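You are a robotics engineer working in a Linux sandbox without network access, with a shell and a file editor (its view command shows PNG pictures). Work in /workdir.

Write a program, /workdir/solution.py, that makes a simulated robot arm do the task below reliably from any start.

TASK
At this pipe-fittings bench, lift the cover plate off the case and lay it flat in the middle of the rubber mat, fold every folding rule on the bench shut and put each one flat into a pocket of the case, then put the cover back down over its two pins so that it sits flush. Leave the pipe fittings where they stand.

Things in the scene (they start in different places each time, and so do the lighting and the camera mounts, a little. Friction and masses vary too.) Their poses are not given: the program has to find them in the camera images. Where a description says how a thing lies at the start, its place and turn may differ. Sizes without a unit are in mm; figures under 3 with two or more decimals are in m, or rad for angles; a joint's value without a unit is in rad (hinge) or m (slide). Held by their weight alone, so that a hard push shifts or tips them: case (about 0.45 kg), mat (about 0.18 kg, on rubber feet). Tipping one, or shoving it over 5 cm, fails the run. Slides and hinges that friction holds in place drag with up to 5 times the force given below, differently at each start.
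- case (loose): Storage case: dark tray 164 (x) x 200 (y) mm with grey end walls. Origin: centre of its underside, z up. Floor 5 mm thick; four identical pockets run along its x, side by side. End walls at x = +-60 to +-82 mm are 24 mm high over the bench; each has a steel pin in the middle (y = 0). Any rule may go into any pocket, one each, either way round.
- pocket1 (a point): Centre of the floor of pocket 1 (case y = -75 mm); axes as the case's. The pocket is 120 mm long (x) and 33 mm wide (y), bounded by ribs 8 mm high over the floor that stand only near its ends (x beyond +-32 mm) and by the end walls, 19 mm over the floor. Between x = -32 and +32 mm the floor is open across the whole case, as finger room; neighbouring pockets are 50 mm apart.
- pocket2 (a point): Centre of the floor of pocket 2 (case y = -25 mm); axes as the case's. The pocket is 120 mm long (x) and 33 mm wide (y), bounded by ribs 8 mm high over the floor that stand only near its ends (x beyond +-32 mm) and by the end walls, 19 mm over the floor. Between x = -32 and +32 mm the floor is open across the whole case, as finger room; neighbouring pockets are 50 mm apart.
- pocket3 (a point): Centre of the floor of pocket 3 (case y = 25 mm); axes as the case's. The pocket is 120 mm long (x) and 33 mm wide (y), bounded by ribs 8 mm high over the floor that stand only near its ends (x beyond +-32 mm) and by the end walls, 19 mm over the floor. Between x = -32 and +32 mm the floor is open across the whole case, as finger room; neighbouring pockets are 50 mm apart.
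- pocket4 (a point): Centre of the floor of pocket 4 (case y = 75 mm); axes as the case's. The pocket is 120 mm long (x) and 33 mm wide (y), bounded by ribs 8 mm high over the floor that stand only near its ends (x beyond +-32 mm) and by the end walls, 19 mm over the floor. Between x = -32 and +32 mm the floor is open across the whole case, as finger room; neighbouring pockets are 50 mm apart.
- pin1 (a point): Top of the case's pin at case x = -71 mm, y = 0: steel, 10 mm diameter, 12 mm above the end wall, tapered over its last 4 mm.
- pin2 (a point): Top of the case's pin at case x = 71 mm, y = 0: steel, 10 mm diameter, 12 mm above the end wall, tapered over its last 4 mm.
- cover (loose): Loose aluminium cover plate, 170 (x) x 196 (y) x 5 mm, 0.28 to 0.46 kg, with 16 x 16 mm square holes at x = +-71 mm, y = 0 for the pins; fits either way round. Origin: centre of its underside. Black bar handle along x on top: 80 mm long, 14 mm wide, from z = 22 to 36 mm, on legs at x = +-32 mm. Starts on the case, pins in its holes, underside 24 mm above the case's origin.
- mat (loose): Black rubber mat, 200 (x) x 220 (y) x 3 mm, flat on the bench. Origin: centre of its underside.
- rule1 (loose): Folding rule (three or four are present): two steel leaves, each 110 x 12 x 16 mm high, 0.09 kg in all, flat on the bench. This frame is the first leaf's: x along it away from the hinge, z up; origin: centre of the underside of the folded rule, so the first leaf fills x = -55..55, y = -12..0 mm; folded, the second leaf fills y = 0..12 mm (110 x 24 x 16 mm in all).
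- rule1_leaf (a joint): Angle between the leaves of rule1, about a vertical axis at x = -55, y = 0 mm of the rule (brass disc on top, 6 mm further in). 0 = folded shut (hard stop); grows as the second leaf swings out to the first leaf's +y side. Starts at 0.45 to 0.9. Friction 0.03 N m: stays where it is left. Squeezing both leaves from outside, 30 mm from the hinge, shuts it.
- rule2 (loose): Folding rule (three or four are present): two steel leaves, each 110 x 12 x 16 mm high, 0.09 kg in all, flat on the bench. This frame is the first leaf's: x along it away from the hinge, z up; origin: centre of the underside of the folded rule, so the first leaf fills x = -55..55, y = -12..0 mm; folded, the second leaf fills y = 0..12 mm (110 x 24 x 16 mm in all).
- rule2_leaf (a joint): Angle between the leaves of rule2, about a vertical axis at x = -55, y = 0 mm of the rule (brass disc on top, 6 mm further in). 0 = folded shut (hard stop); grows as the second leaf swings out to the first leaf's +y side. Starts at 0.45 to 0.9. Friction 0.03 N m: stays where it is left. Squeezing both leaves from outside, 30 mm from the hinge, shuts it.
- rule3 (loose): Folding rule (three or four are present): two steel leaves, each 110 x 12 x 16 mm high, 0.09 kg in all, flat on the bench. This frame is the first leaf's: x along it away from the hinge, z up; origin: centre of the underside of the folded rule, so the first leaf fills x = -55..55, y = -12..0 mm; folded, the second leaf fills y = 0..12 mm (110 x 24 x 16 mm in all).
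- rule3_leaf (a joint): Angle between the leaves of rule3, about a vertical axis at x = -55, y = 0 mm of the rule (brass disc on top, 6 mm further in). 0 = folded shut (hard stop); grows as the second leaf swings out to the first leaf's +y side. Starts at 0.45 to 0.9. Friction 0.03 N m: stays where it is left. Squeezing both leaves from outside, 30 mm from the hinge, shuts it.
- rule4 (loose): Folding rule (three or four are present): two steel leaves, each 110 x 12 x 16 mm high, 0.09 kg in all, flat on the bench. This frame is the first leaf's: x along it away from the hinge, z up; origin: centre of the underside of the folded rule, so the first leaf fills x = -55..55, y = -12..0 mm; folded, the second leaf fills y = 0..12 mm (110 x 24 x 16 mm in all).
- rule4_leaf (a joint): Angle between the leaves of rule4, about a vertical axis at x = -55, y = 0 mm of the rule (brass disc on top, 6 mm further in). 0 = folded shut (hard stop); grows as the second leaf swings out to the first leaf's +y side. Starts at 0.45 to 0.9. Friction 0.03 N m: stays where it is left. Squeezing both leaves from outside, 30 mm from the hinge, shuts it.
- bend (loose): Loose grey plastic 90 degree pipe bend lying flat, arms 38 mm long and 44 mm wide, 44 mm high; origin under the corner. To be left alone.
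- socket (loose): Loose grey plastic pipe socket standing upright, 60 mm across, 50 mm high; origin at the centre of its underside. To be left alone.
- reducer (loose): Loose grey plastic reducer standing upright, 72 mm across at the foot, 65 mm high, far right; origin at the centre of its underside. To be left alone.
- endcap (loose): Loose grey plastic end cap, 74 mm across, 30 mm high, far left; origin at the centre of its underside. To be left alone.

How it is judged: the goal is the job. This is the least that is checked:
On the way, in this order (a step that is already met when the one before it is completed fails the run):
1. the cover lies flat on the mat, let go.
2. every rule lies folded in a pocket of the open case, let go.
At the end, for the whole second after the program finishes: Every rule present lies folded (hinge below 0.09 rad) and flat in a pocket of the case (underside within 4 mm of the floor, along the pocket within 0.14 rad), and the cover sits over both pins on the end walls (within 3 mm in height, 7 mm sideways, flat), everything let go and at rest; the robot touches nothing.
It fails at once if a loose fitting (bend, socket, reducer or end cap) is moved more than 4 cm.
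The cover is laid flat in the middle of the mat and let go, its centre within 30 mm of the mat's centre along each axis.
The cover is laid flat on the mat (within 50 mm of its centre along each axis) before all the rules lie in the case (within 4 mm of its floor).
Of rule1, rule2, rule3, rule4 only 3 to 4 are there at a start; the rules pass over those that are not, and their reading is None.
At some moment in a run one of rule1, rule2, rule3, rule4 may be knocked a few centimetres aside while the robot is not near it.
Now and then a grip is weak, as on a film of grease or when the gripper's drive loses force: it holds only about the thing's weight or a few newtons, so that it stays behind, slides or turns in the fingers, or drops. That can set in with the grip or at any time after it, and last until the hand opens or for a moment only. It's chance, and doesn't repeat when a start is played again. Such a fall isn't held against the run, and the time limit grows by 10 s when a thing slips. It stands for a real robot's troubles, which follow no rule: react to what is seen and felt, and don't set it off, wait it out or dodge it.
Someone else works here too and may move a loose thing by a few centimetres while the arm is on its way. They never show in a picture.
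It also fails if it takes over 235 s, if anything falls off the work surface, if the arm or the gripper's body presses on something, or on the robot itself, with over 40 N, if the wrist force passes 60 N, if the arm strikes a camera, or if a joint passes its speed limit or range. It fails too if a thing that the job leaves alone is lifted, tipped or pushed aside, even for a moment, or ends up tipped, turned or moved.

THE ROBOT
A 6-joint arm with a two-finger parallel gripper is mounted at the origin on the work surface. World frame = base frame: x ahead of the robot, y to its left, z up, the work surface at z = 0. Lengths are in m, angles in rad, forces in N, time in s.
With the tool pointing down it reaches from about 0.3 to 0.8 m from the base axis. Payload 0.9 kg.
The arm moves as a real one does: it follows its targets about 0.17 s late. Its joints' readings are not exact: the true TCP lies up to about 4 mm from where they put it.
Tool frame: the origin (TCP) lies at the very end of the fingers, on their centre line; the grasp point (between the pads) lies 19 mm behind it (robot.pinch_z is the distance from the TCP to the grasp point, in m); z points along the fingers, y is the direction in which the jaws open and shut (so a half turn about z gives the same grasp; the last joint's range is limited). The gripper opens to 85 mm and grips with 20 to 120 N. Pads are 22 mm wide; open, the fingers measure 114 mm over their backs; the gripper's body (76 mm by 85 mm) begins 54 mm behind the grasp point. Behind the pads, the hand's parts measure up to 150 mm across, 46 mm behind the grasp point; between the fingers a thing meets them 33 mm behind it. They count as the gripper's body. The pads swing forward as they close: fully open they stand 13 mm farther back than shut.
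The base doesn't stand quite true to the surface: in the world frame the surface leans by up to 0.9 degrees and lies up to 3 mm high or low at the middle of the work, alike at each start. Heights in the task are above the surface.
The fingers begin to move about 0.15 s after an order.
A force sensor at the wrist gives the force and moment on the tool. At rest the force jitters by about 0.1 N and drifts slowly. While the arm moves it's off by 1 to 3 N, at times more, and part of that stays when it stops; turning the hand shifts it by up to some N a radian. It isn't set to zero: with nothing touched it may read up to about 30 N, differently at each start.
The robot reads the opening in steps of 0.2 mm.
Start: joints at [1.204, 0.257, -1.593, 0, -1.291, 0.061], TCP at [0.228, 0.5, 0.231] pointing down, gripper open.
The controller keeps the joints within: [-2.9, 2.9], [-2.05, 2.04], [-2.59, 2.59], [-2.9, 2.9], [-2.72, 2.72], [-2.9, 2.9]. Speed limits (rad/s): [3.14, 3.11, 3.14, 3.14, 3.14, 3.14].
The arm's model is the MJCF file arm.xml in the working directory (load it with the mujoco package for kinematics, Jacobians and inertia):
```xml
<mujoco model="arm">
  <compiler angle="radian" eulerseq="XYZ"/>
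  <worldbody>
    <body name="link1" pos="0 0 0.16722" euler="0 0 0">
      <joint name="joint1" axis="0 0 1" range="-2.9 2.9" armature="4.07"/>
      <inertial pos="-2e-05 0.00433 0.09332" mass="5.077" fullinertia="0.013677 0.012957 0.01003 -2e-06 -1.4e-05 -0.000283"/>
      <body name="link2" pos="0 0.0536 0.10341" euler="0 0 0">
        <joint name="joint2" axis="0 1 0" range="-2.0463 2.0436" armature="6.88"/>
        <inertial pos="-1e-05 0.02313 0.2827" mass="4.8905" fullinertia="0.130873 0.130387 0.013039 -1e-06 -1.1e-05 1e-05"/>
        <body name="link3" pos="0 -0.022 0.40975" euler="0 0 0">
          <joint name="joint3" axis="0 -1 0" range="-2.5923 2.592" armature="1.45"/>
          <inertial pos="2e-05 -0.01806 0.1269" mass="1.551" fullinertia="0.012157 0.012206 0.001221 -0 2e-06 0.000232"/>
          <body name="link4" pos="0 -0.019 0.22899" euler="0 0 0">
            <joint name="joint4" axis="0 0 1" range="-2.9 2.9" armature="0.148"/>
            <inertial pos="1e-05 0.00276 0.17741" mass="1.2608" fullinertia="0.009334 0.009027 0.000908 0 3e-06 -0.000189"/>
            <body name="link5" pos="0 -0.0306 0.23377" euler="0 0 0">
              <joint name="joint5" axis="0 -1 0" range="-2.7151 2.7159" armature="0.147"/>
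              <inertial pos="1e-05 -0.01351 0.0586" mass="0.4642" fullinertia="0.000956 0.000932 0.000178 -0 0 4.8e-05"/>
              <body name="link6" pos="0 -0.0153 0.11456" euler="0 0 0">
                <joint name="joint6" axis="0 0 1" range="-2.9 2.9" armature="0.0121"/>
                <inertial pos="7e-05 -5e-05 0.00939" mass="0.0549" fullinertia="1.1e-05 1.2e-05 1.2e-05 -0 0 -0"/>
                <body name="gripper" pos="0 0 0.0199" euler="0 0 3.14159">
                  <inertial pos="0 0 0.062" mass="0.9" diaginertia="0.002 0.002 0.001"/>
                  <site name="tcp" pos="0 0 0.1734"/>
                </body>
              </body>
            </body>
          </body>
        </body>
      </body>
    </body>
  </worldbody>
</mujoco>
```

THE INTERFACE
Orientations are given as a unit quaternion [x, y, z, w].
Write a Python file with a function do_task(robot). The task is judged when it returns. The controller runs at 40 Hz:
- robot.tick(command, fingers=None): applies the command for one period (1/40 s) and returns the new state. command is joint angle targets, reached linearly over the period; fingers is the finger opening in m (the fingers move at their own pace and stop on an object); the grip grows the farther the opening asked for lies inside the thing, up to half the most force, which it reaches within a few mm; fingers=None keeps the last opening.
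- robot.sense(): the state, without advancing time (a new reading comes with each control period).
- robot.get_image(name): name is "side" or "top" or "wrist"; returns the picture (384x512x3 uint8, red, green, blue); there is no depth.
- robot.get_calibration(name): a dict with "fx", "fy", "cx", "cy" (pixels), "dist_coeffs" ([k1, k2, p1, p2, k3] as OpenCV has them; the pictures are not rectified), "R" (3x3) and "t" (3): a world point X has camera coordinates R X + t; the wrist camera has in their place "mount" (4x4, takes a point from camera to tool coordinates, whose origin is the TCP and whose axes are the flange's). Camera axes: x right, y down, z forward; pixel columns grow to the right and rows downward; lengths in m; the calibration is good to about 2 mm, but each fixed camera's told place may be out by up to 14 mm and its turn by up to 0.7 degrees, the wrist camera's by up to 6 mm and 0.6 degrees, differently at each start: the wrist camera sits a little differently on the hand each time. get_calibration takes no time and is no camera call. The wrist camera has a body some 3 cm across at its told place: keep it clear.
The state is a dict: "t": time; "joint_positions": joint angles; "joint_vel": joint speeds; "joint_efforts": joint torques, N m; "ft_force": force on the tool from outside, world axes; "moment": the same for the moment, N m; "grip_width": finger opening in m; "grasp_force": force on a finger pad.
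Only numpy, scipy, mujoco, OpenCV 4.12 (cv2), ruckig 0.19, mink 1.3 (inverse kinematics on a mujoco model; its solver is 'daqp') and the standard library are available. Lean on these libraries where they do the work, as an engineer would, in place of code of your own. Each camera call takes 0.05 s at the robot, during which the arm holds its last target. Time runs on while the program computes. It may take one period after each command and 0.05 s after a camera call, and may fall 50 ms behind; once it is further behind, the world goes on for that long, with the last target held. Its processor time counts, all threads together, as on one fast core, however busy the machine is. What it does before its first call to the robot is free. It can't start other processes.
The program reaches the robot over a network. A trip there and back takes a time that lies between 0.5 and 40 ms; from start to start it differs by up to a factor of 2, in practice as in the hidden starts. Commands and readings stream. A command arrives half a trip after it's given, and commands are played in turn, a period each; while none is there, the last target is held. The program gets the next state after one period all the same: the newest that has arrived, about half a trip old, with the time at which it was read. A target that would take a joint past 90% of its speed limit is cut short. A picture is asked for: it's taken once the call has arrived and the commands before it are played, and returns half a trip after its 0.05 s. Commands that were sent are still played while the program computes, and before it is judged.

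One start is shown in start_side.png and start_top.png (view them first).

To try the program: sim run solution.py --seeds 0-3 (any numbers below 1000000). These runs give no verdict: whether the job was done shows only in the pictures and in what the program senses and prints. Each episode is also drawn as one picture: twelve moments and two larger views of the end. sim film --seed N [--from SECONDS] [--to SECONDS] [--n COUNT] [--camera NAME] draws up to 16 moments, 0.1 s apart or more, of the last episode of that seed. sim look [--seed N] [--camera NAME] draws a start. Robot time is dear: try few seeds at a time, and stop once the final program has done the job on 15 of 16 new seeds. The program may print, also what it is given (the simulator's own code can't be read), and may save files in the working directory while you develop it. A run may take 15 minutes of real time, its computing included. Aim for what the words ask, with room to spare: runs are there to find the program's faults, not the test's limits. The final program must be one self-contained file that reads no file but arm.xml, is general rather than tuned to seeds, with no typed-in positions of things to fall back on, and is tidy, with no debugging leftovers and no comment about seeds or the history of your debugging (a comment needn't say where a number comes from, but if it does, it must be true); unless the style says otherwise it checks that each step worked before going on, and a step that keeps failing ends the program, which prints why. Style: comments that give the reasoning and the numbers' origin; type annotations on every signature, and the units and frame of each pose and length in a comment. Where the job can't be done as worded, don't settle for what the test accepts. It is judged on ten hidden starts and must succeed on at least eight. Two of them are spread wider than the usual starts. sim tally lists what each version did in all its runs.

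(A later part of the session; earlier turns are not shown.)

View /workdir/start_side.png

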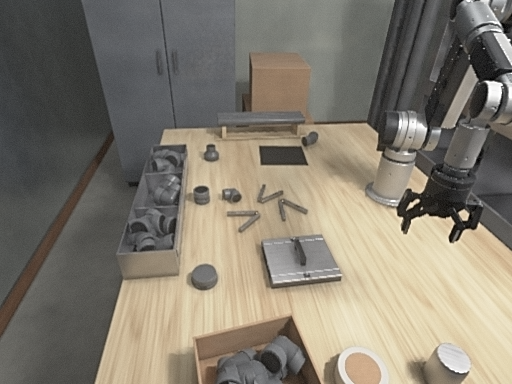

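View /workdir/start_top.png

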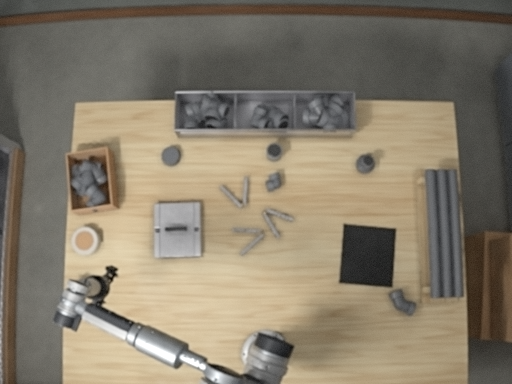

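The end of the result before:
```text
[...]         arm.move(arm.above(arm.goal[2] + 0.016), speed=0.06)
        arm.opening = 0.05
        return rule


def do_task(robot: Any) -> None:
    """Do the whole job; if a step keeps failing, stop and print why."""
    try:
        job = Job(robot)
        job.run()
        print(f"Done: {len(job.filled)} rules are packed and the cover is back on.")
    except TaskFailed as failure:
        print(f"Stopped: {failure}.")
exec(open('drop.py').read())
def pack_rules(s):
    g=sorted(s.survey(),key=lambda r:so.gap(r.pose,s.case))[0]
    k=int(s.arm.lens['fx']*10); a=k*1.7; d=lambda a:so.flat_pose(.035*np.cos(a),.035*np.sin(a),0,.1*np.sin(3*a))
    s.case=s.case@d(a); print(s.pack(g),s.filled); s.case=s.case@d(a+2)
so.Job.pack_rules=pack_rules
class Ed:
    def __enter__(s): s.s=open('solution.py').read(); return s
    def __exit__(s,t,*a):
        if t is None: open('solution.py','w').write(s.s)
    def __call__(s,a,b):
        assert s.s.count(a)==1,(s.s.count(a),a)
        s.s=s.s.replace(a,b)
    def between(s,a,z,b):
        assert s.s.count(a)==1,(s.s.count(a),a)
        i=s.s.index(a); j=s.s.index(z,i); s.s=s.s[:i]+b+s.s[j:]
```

```bash
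cd /workdir && cat drop.py plan.txt dev.py show.py t6.py ends.py; ls -t d | head -12; sim tally | tail -20
```

```text
exec(open('dev.py').read())
import random
# test only: force the fingers open at chosen moments of chosen carries
def do_task(robot,_run=do_task):
    plan=eval(open('plan.txt').read()); st=dict(n=0,t0=None,until=None,was=False)
    key=round(robot.get_calibration('wrist')['fx'],1)
    def hook(arm):
        held=arm.held_width is not None
        if held and not st['was']: st['n']+=1; st['t0']=now(); st['done']=False
        st['was']=held
        if held and st['n'] in plan and not st['done'] and plan[st['n']](now()-st['t0'],arm,G['job']):
            st['done']=True; st['until']=now()+0.12; LOG.append('%.1f FORCED DROP'%now()); print('forced drop',st['n'],round(now(),1),(arm.tool()[:3,3]*1e3).round())
    G['hook']=hook
    class R:
        def __getattr__(s,n): return getattr(robot,n)
        def tick(s,q,f):
            if st['until'] and now()<st['until']: f=0.04
            return robot.tick(q,f)
    ji=so.Job.__init__
    def init(s,r): G['job']=s; ji(s,r)
    so.Job.__init__=init
    _run(R())
{1:lambda t,a,j:so.gap(a.tool(),j.case)>0.03+0.03*(int(a.lens['fx'])%3), 4:lambda t,a,j:t>2 and so.gap(a.tool(),j.case)<0.05}
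import numpy as np, cv2, pickle, os, functools, traceback, types, sys
so=types.ModuleType('so'); sys.modules['so']=so
exec(compile(open('solution.py').read(),'solution.py','exec'),so.__dict__)
np.set_printoptions(precision=1,suppress=True,linewidth=200)
LOG=[];VIEWS=[];G={};TICKS=[]
def fmt(x):
    if isinstance(x,so.Rule): return 'R(%s a%.2f)'%(fmt(x.pose),x.angle)
    if isinstance(x,so.Slab): return x.name
    if isinstance(x,so.Grasp): return 'G(%.0f,%.0f open %.0f)'%(x.frame[0,3]*1e3+55,x.frame[1,3]*1e3,x.opening*1e3)
    if isinstance(x,so.View): return 'v%d'%x.n
    if isinstance(x,np.ndarray):
        if x.shape==(4,4): return '[%.1f %.1f %.1f y%.1f t%.3f,%.3f]'%(*x[:3,3]*1e3,np.degrees(so.yaw_of(x)),*x[2,:2])
        return '~'
    if isinstance(x,(tuple,list)): return '('+', '.join(map(fmt,x))+')'
    if isinstance(x,float): return '%.4f'%x
    if isinstance(x,(so.Job,so.Arm,so.Plan)): return ''
    return str(x)
def now(): return G['r'].sense()['t']
def wrap(o,n,args=False,extra=None):
    f=getattr(o,n)
    def g(*a,**k):
        try: r=f(*a,**k)
        except Exception as e: LOG.append('%.1f %s !! %r'%(now(),n,e)); raise
        LOG.append('%.1f %s %s -> %s %s'%(now(),n,fmt(a) if args else '',fmt(r),extra(a,r) if extra else '')); return r
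    setattr(o,n,g)
vi=so.View.__init__
def vinit(s,image,lens,camera):
    vi(s,image,lens,camera); s.n=len(VIEWS); s.rec=dict(image=image,lens=lens,camera=camera,t=now(),pts=[],usable=s.usable,state=G['r'].sense()); VIEWS.append(s.rec)
so.View.__init__=vinit
def ex_slab(a,r):
    a[0].rec['pts'].append((r is not None,a[0].project(so.apply(a[2] if r is None else r,a[1].edges[:,0])))); return G['q']
def ex_rule(a,r):
    a[0].rec['pts'].append((r is not None,a[0].project(np.vstack([so.outline(l)[:,0] for l in (r or a[1]).leaves()])))); return G['q']
fe=so.fit_edges
def fit_edges(views,model,kinds,*a):
    r=fe(views,model,kinds,*a); G['q']=''
    if r is not None:
        v=views[-1]; P=model(r[0],v); f,n,sh,g=v.find_edges(P,kinds,3.); m=abs(((v.project(P[:,0])-f)*n).sum(1))
        G['q']='q '+' '.join('%d/%d'%((g&(m<1.3)&(kinds==k)).sum(),(sh&(kinds==k)).sum()) for k in np.unique(kinds))
    return r
so.fit_edges=fit_edges
wrap(so,'fit_slab',True,ex_slab); fr=so.fit_rule
def fit_rule(v,g,sp,tracking=False):
    r=fr(v,g,sp,tracking)
    if tracking: LOG.append('%.1f track %s -> %s %s'%(now(),fmt((v,g)),fmt(r),ex_rule((v,g),r)))
    return r
so.fit_rule=fit_rule
wrap(so,'best_rule',True,lambda a,r:ex_rule(a,r)[:0]+('s%.2f'%r.support if r else ''))
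for n in 'overview survey cover_is_on pick_cover pack check_pockets pull_clear straddle'.split(): wrap(so.Job,n)
for n in ('calibrate_by_turning','calibrate_by_touch'): wrap(so.Job,n,extra=lambda a,r:fmt(a[0].cover)+' dmount '+str((a[0].arm.mount-a[0].arm.lens['mount'])[:3,3]*1e3))
wrap(so,'roomiest',extra=lambda a,r:''); wrap(so.Job,'sight_past_cover'); wrap(so.Job,'let_go_of_rule',True)
wrap(so.Arm,'lower',True,lambda a,r:'goal '+str(a[0].goal[:3]*1e3)+' err '+str((a[0].tool()[:3,3]-a[0].goal[:3])*1e3))
wrap(so.Arm,'fingers',True,lambda a,r:'gf %.0f'%a[0].state['grasp_force'])
tk=so.Arm.tick
def tick(s):
    if 'hook' in G: G['hook'](s)
    tk(s); TICKS.append((s.state['t'],*s.goal,*s.state['ft_force'],s.state['grip_width'],s.state['grasp_force'],s.opening))
so.Arm.tick=tick
def do_task(robot):
    G['r']=robot; key='%.4f'%abs(robot.get_calibration('top')['t'][0]*1e3+robot.get_calibration('wrist')['fx'])
    try: so.do_task(robot)
    except Exception: print(traceback.format_exc())
    finally:
        print('key',key); open(f'd/{key}.log','w').write('\n'.join(LOG)+'\n'); pickle.dump((VIEWS,np.array(TICKS)),open(f'd/{key}.pkl','wb'))
import sys,pickle,cv2,numpy as np
V,T=pickle.load(open(f'd/{sys.argv[1]}.pkl','rb')); ids=[int(x) for x in sys.argv[2:]] or range(len(V)); ims=[]
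for i in ids:
    v=V[i]; im=v['image'][...,::-1].copy()
    for ok,P in v['pts']:
        for p in P: cv2.circle(im,(int(p[0]*16),int(p[1]*16)),12,(0,255,0) if ok else (0,0,255),-1,cv2.LINE_AA,4)
    cv2.putText(im,'%d t%.1f'%(i,v['t']),(5,375),0,.8,(0,255,255),2); ims.append(im)
c=3 if len(ims)<=12 else 7
while len(ims)%c: ims.append(ims[0]*0)
m=np.vstack([np.hstack(ims[j:j+c]) for j in range(0,len(ims),c)])
if c>3: m=cv2.resize(m,None,fx=.55,fy=.55,interpolation=cv2.INTER_AREA)
cv2.imwrite('m.png',m)
import pickle,re,glob,time
from solution import *
import solution as so
def P(s):
    x,y,z,yaw,a,b=map(float,re.findall(r'-?\d+\.\d+',s)); return flat_pose(x/1e3,y/1e3,z/1e3,np.radians(yaw))
def W(r): v=View(r['image'],r['lens'],r['camera']); v.usable=r['usable'].copy(); return v
ims=[]
for k in "362.8818 406.7263 411.9622 379.2621 418.3917 399.7972 402.8009 383.3046 410.8785 414.4453 383.1849 412.9826".split():
    V,T=pickle.load(open(f'd/{k}.pkl','rb')); L=open(f'd/{k}.log').read()
    j=Job.__new__(Job); j.case=P(re.search(r'case, .*?-> (\[.*?\])',L)[1]) ; j.mat=P(re.search(r'sight_past_cover  -> \((\[.*?\])',L)[1]); j.filled=set()
    vs=[W(r) for r in V if r['camera'][2,3]>.44 and r['camera'][2,3]<1][:3]
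    pl=Plan(vs,(.53,0),(.28,.5),.017,.0035); e=j.rule_evidence(pl)*~pl.inside(apply(j.case,corners(CASE_HALF,0)),.01)
    print(k,[round(r.support,2) for r in pl.match_rules(e)],end=' ')
    ims.append(np.dstack([e*255,pl.grey*160+e*95,np.maximum(e*255,~pl.seen*90)]).astype(np.uint8).transpose(1,0,2)[::-1,::-1])
    i=int(re.search(r'fit_slab \(v(\d+), mat',L)[1]); v=W(V[i]); v.usable[3:250,3:-3]=1
    class A: tool=lambda s:A.T
    A.T=Arm.tool(type('x',(),dict(kinematics=mink.Configuration(mujoco.MjModel.from_xml_path('arm.xml')),state=V[i]['state']))()); j.arm=A()
    true=tool_pose(np.zeros(4))@flat_pose(0,0,-.0123); bar=flat_pose(0,0,.029); o=[]
    for sl,pi in ((0,0),(.005,0),(.012,0),(.02,0),(0,.07),(0,-.18),(.012,.2),(0,.3)):
        b=true@bar@np.linalg.inv(transform((0,0,-sl,0,pi,0)))@np.linalg.inv(bar); t=time.time(); r=j.cover_in_hand(v,b)
        o.append('None' if r is None else '%.1f/%.2f'%(np.linalg.norm((r-true)[:3,3])*1e3,r[2,0]))
    print(o)
cv2.imwrite('m.png',cv2.resize(np.vstack([np.hstack(ims[i:i+3]) for i in range(0,12,3)]),None,fx=2,fy=2))
import sys,pickle,cv2,numpy as np
run=sys.argv[1]; rows=[]
for a in sys.argv[2:]:
    s,k=a.split(':'); V,T=pickle.load(open(f'd/{k}.pkl','rb')); t=[float(l.split()[0]) for l in open(f'd/{k}.log') if 'check_pockets' in l][-1]
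    v=[v for v in V if v['t']<=t][-1]; f=cv2.imread(f'pics/film_{run}_{s}.png')[675:]
    r=np.hstack([cv2.resize(v['image'][...,::-1],(320,240)),cv2.resize(f,(640,240),interpolation=cv2.INTER_AREA)]); cv2.putText(r,s,(5,230),0,.8,(0,255,255),2); rows.append(r)
cv2.imwrite('m.png',np.vstack([np.hstack(rows[i:i+2]) for i in range(0,len(rows),2)]))
395.3116.pkl
395.3116.log
400.0176.pkl
400.0176.log
430.6024.pkl
430.6024.log
375.5757.pkl
375.5757.log
383.3046.pkl
383.3046.log
418.3917.pkl
418.3917.log
version 1, p0.py: 1 runs, on seeds 0; peak wrist force 0 N, highest fall 0 mm, largest shift of a thing to be left alone 0 mm
version 2, p1.py: 1 runs, on seeds 0; peak wrist force 1 N, highest fall 0 mm, largest shift of a thing to be left alone 0 mm
version 3, p2.py: 1 runs, on seeds 0; peak wrist force 36 N, highest fall 0 mm, largest shift of a thing to be left alone 0 mm
version 4, dev.py: 5 runs, on seeds 1-4; peak wrist force 60 N, highest fall 0 mm, largest shift of a thing to be left alone 0 mm
version 5, dev.py: 4 runs, on seeds 3-6; peak wrist force 28 N, highest fall 0 mm, largest shift of a thing to be left alone 0 mm
version 6, drop.py: 12 runs, on seeds 7-14; peak wrist force 61 N, highest fall 60 mm, largest shift of a thing to be left alone 37 mm
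version 7, boxed.py: 2 runs, on seeds 12,14; peak wrist force 29 N, highest fall 0 mm, largest shift of a thing to be left alone 0 mm
version 8, dev.py: 8 runs, on seeds 20-27; peak wrist force 29 N, highest fall 0 mm, largest shift of a thing to be left alone 0 mm
version 9, drop2.py: 4 runs, on seeds 30-33; peak wrist force 21 N, highest fall 41 mm, largest shift of a thing to be left alone 5 mm
The program as it stands hasn't run.
```

```bash
cd /workdir && grep -l "cannot see" d/*.log; f=$(grep -l "cannot see the mat" d/*.log | head -1); grep -v "fit_slab (v[0-9]*, cover.*None" d/430.6024.log | cut -c1-220 | tail -50
```

```text
d/375.5757.log
42.4 survey  -> (R([611.9 -245.7 0.6 y-66.0 t0.000,0.000] a0.84), R([610.8 52.8 0.6 y124.5 t0.000,0.000] a0.79), R([500.7 -82.2 0.6 y-84.0 t0.000,0.000] a0.63)) 
44.5 best_rule (v15, R([610.5 55.3 0.6 y126.0 t0.000,0.000] a0.84), ~) -> R([609.9 54.3 0.8 y125.2 t-0.005,-0.004] a0.82) s1.00
44.5 roomiest  -> G(30,0 open 76) 
45.8 track (v16, R([609.9 54.3 0.8 y125.2 t-0.005,-0.004] a0.82)) -> R([609.4 55.7 1.1 y125.4 t0.001,-0.005] a0.82) q 63/63 18/18 22/22
46.9 lower (, 0.0050, 0.0150) -> False goal [623.9  35.3   5. ] err [-0.1 -0.1  0.1]
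46.9 straddle  -> R([609.4 55.7 1.1 y125.4 t0.001,-0.005] a0.82) 
47.6 fingers (, 0.0225) -> 0.0230 gf 27
48.0 fingers (, 0.0380) -> 0.0380 gf 0
49.5 best_rule (v17, R([612.9 48.9 1.1 y123.0 t0.000,0.000] a0.00), ~) -> R([613.8 48.6 1.5 y124.7 t-0.009,0.000] a-0.01) s1.00
49.5 roomiest  -> G(55,0 open 38) 
50.8 track (v18, R([613.8 48.6 1.5 y124.7 t-0.009,0.000] a-0.01)) -> R([613.4 49.6 1.2 y124.9 t0.001,0.002] a-0.01) q 50/50 18/18 32/32
52.4 lower (, 0.0052, 0.0150) -> False goal [613.4  49.6   5.2] err [-0.1 -0.   0.2]
52.4 straddle  -> R([613.4 49.6 1.2 y124.9 t0.001,0.002] a-0.01) 
52.8 fingers (, 0.0000) -> 0.0215 gf 61
55.9 track (v19, R([533.4 323.3 55.1 y87.6 t0.002,-0.001] a0.00)) -> R([532.7 323.6 54.9 y87.5 t0.012,0.001] a-0.01) q 18/21 18/18 28/28
56.0 fit_slab (v19, case, [433.2 343.1 -1.1 y84.7 t0.000,0.000], ~) -> [426.8 343.7 -2.0 y85.4 t-0.006,-0.002] q 12/12 66/77
56.9 track (v20, R([500.9 338.1 54.2 y85.2 t0.011,0.002] a0.00)) -> R([500.6 338.0 54.4 y85.3 t0.006,0.003] a-0.00) q 17/21 18/18 28/28
57.0 fit_slab (v20, case, [425.8 342.7 -2.0 y85.4 t0.000,0.000], ~) -> [427.1 343.5 -2.4 y85.3 t-0.002,-0.004] q 14/14 91/94
60.0 lower (, 0.0053) -> True goal [502.9 337.    8.4] err [ 0.1  0.1 -0.1]
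60.4 fingers (, 0.0320) -> 0.0321 gf 0
61.2 let_go_of_rule (, [-0.3 1.1 4.4 y-179.9 t-0.007,-0.003]) -> R([501.9 337.5 3.9 y85.3 t0.000,0.000] a0.00) 
62.4 fit_slab (v21, case, [426.1 342.5 -2.4 y85.3 t0.000,0.000], ~) -> [427.3 343.4 -2.3 y85.4 t0.003,-0.007] q 39/42 143/159
62.6 best_rule (v21, R([501.9 337.5 3.9 y85.3 t0.000,0.000] a0.00), ~) -> R([502.8 336.0 4.8 y85.1 t0.001,-0.001] a-0.01) s1.00
62.6 pack  -> True 
65.6 fit_slab (v22, cover, [343.8 -411.8 7.3 y-87.4 t0.000,0.000], ~) -> [344.7 -410.7 7.0 y-87.4 t0.014,0.008] q 122/122 136/136
66.9 fit_slab (v23, cover, [344.7 -410.7 7.0 y-87.4 t0.014,0.008], ~) -> [344.8 -410.0 7.0 y-87.3 t0.007,0.009] q 108/108 82/82
68.2 lower (, 0.0190, 0.0400) -> False goal [ 344.5 -409.8   19. ] err [-0.1  0.1  0.3]
68.7 fingers (, 0.0000) -> 0.0129 gf 61
71.3 lower (, 0.0190) -> False goal [ 344.5 -409.8   19. ] err [ 0.9 -0.4  0.5]
71.7 fingers (, 0.0450) -> 0.0449 gf 0
71.7 pick_cover  -> None 
73.4 fit_slab (v24, cover, [343.7 -411.7 7.0 y-87.4 t0.000,0.000], ~) -> [344.9 -410.8 7.2 y-88.3 t0.013,0.008] q 121/121 137/137
73.4 cover_is_on  -> False 
74.8 fit_slab (v25, cover, [344.9 -410.8 7.2 y-88.3 t0.013,0.008], ~) -> [344.8 -410.1 6.9 y-88.3 t0.008,0.008] q 108/108 82/82
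76.2 lower (, 0.0189, 0.0400) -> False goal [ 344.6 -409.8   18.9] err [-0.1  0.1  0.4]
76.6 fingers (, 0.0000) -> 0.0129 gf 61
77.5 pick_cover  -> [0.0 -0.0 12.2 y0.0 t-0.007,0.000] 
81.5 fit_slab (v26, cover, [427.4 360.3 76.0 y86.2 t0.007,-0.000], ~) -> [427.8 361.9 68.2 y85.3 t0.018,0.000] q 69/69 69/69
81.5 fit_slab (v26, case, [427.6 365.4 -2.2 y86.2 t0.000,0.000], ~) -> None 
82.3 fit_slab (v27, cover, [426.6 349.4 67.7 y85.3 t0.018,0.001], ~) -> [426.7 349.4 67.7 y85.3 t0.018,0.002] q 69/69 69/69
82.4 fit_slab (v27, case, [426.6 352.4 -2.2 y86.2 t0.000,0.000], ~) -> None 
83.2 fit_slab (v28, cover, [425.9 336.4 67.9 y85.3 t0.019,0.002], ~) -> [425.9 336.4 67.9 y85.3 t0.019,0.002] q 69/69 69/69
83.2 fit_slab (v28, case, [425.6 339.4 -2.2 y86.2 t0.000,0.000], ~) -> None 
84.0 fit_slab (v29, cover, [424.8 323.3 67.8 y85.3 t0.019,0.002], ~) -> [424.8 323.3 67.8 y85.3 t0.019,0.002] q 69/69 69/69
84.0 fit_slab (v29, case, [427.6 341.4 -2.2 y86.2 t0.000,0.000], ~) -> [427.5 342.0 -1.8 y85.4 t0.004,0.001] q 16/16 50/50
84.0 sight_past_cover  -> ([427.5 342.0 -1.8 y85.4 t0.004,0.001], [1.8 0.4 20.1 y0.9 t-0.019,-0.002], True) 
87.0 lower (, 0.0382) -> True goal [427.1 340.1  44. ] err [ 0.6  0.4 -0.2]
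87.5 fingers (, 0.0450) -> 0.0449 gf 0
89.1 fit_slab (v30, cover, [427.1 341.2 23.7 y85.4 t0.000,0.000], ~) -> [428.2 341.2 23.2 y85.3 t-0.004,-0.017] q 121/121 136/136
89.1 cover_is_on  -> True
```

```bash
cd /workdir && grep -v "fit_slab (v[0-9]*, cover.*None" d/375.5757.log | cut -c1-220 | tail -42; python show.py 375.5757 | tail
```

View /workdir/m.png

```text
0.3 overview  -> ([500.0 292.0 24.0 y90.0 t0.000,0.000], [572.0 -328.0 0.0 y80.0 t0.000,0.000]) 
2.6 fit_slab (v1, cover, [475.0 279.0 24.0 y90.0 t0.000,0.000], ~) -> [475.5 277.9 23.7 y89.3 t-0.011,-0.007] q 128/128 141/141
4.6 fit_slab (v2, cover, [483.5 279.9 23.7 y89.3 t0.000,0.000], ~) -> [483.7 279.5 23.5 y89.4 t-0.022,-0.014] q 124/124 141/141
6.5 fit_slab (v3, cover, [485.7 287.5 23.5 y89.4 t0.000,0.000], ~) -> [484.3 287.7 23.5 y89.3 t-0.007,-0.020] q 124/126 136/136
6.7 calibrate_by_turning  -> True [478.7 284.1 23.6 y89.2 t-0.008,-0.013] dmount [-3.7 -3.6  0. ]
9.6 lower (, 0.0496, 0.0080) -> True goal [478.2 284.4  59.6] err [0. 0. 0.]
9.9 calibrate_by_touch  -> True [478.7 284.1 23.6 y89.2 t-0.008,-0.013] dmount [-3.7 -3.6 -0.1]
10.5 fit_slab (v4, cover, [478.7 284.1 23.6 y89.2 t-0.008,-0.013], ~) -> [478.3 284.9 24.1 y89.3 t-0.013,-0.016] q 97/97 82/82
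11.9 lower (, 0.0361, 0.0400) -> False goal [477.8 285.3  36.1] err [-0.1 -0.1  0.4]
12.4 fingers (, 0.0000) -> 0.0129 gf 62
13.3 pick_cover  -> [-0.5 0.0 12.2 y0.0 t0.013,0.000] 
14.1 FORCED DROP
15.7 fingers (, 0.0850) -> 0.0850 gf 0
17.2 fit_slab (v5, cover, [339.4 148.2 9.6 y47.8 t0.000,0.000], ~) -> [337.8 148.5 11.7 y46.9 t0.155,-0.015] q 125/125 138/138
17.2 cover_is_on  -> False 
18.6 fit_slab (v6, cover, [337.8 148.5 11.7 y46.9 t0.155,-0.015], ~) -> [337.4 149.1 11.7 y46.9 t0.154,-0.016] q 104/112 99/111
20.6 lower (, 0.0233, 0.0400) -> False goal [334.  146.2  23.3] err [-0.2 -0.1  0.5]
21.1 fingers (, 0.0000) -> 0.0129 gf 61
22.0 pick_cover  -> [4.3 0.0 11.8 y-0.0 t-0.154,0.000] 
26.7 fit_slab (v7, mat, [549.7 -330.9 -0.4 y80.0 t0.000,0.000], ~) -> None 
28.4 fit_slab (v8, mat, [551.7 -325.9 -0.4 y80.0 t0.000,0.000], ~) -> None 
29.9 fit_slab (v9, mat, [550.7 -320.9 -0.4 y80.0 t0.000,0.000], ~) -> None 
31.5 fit_slab (v10, mat, [546.7 -312.9 -0.4 y83.0 t0.000,0.000], ~) -> None 
33.1 fit_slab (v11, mat, [542.7 -313.9 -0.4 y83.0 t0.000,0.000], ~) -> None 
35.0 fit_slab (v12, mat, [547.7 -314.9 -0.4 y83.0 t0.000,0.000], ~) -> None 
36.7 fit_slab (v13, mat, [552.7 -315.9 -0.4 y83.0 t0.000,0.000], ~) -> None 
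38.3 fit_slab (v14, mat, [557.7 -316.9 -0.4 y83.0 t0.000,0.000], ~) -> None 
39.9 fit_slab (v15, mat, [547.7 -314.9 -0.4 y83.0 t0.000,0.000], ~) -> None 
41.8 fit_slab (v16, mat, [552.7 -315.9 -0.4 y83.0 t0.000,0.000], ~) -> None 
41.8 sight_past_cover !! TaskFailed('cannot see the mat past the cover')
```

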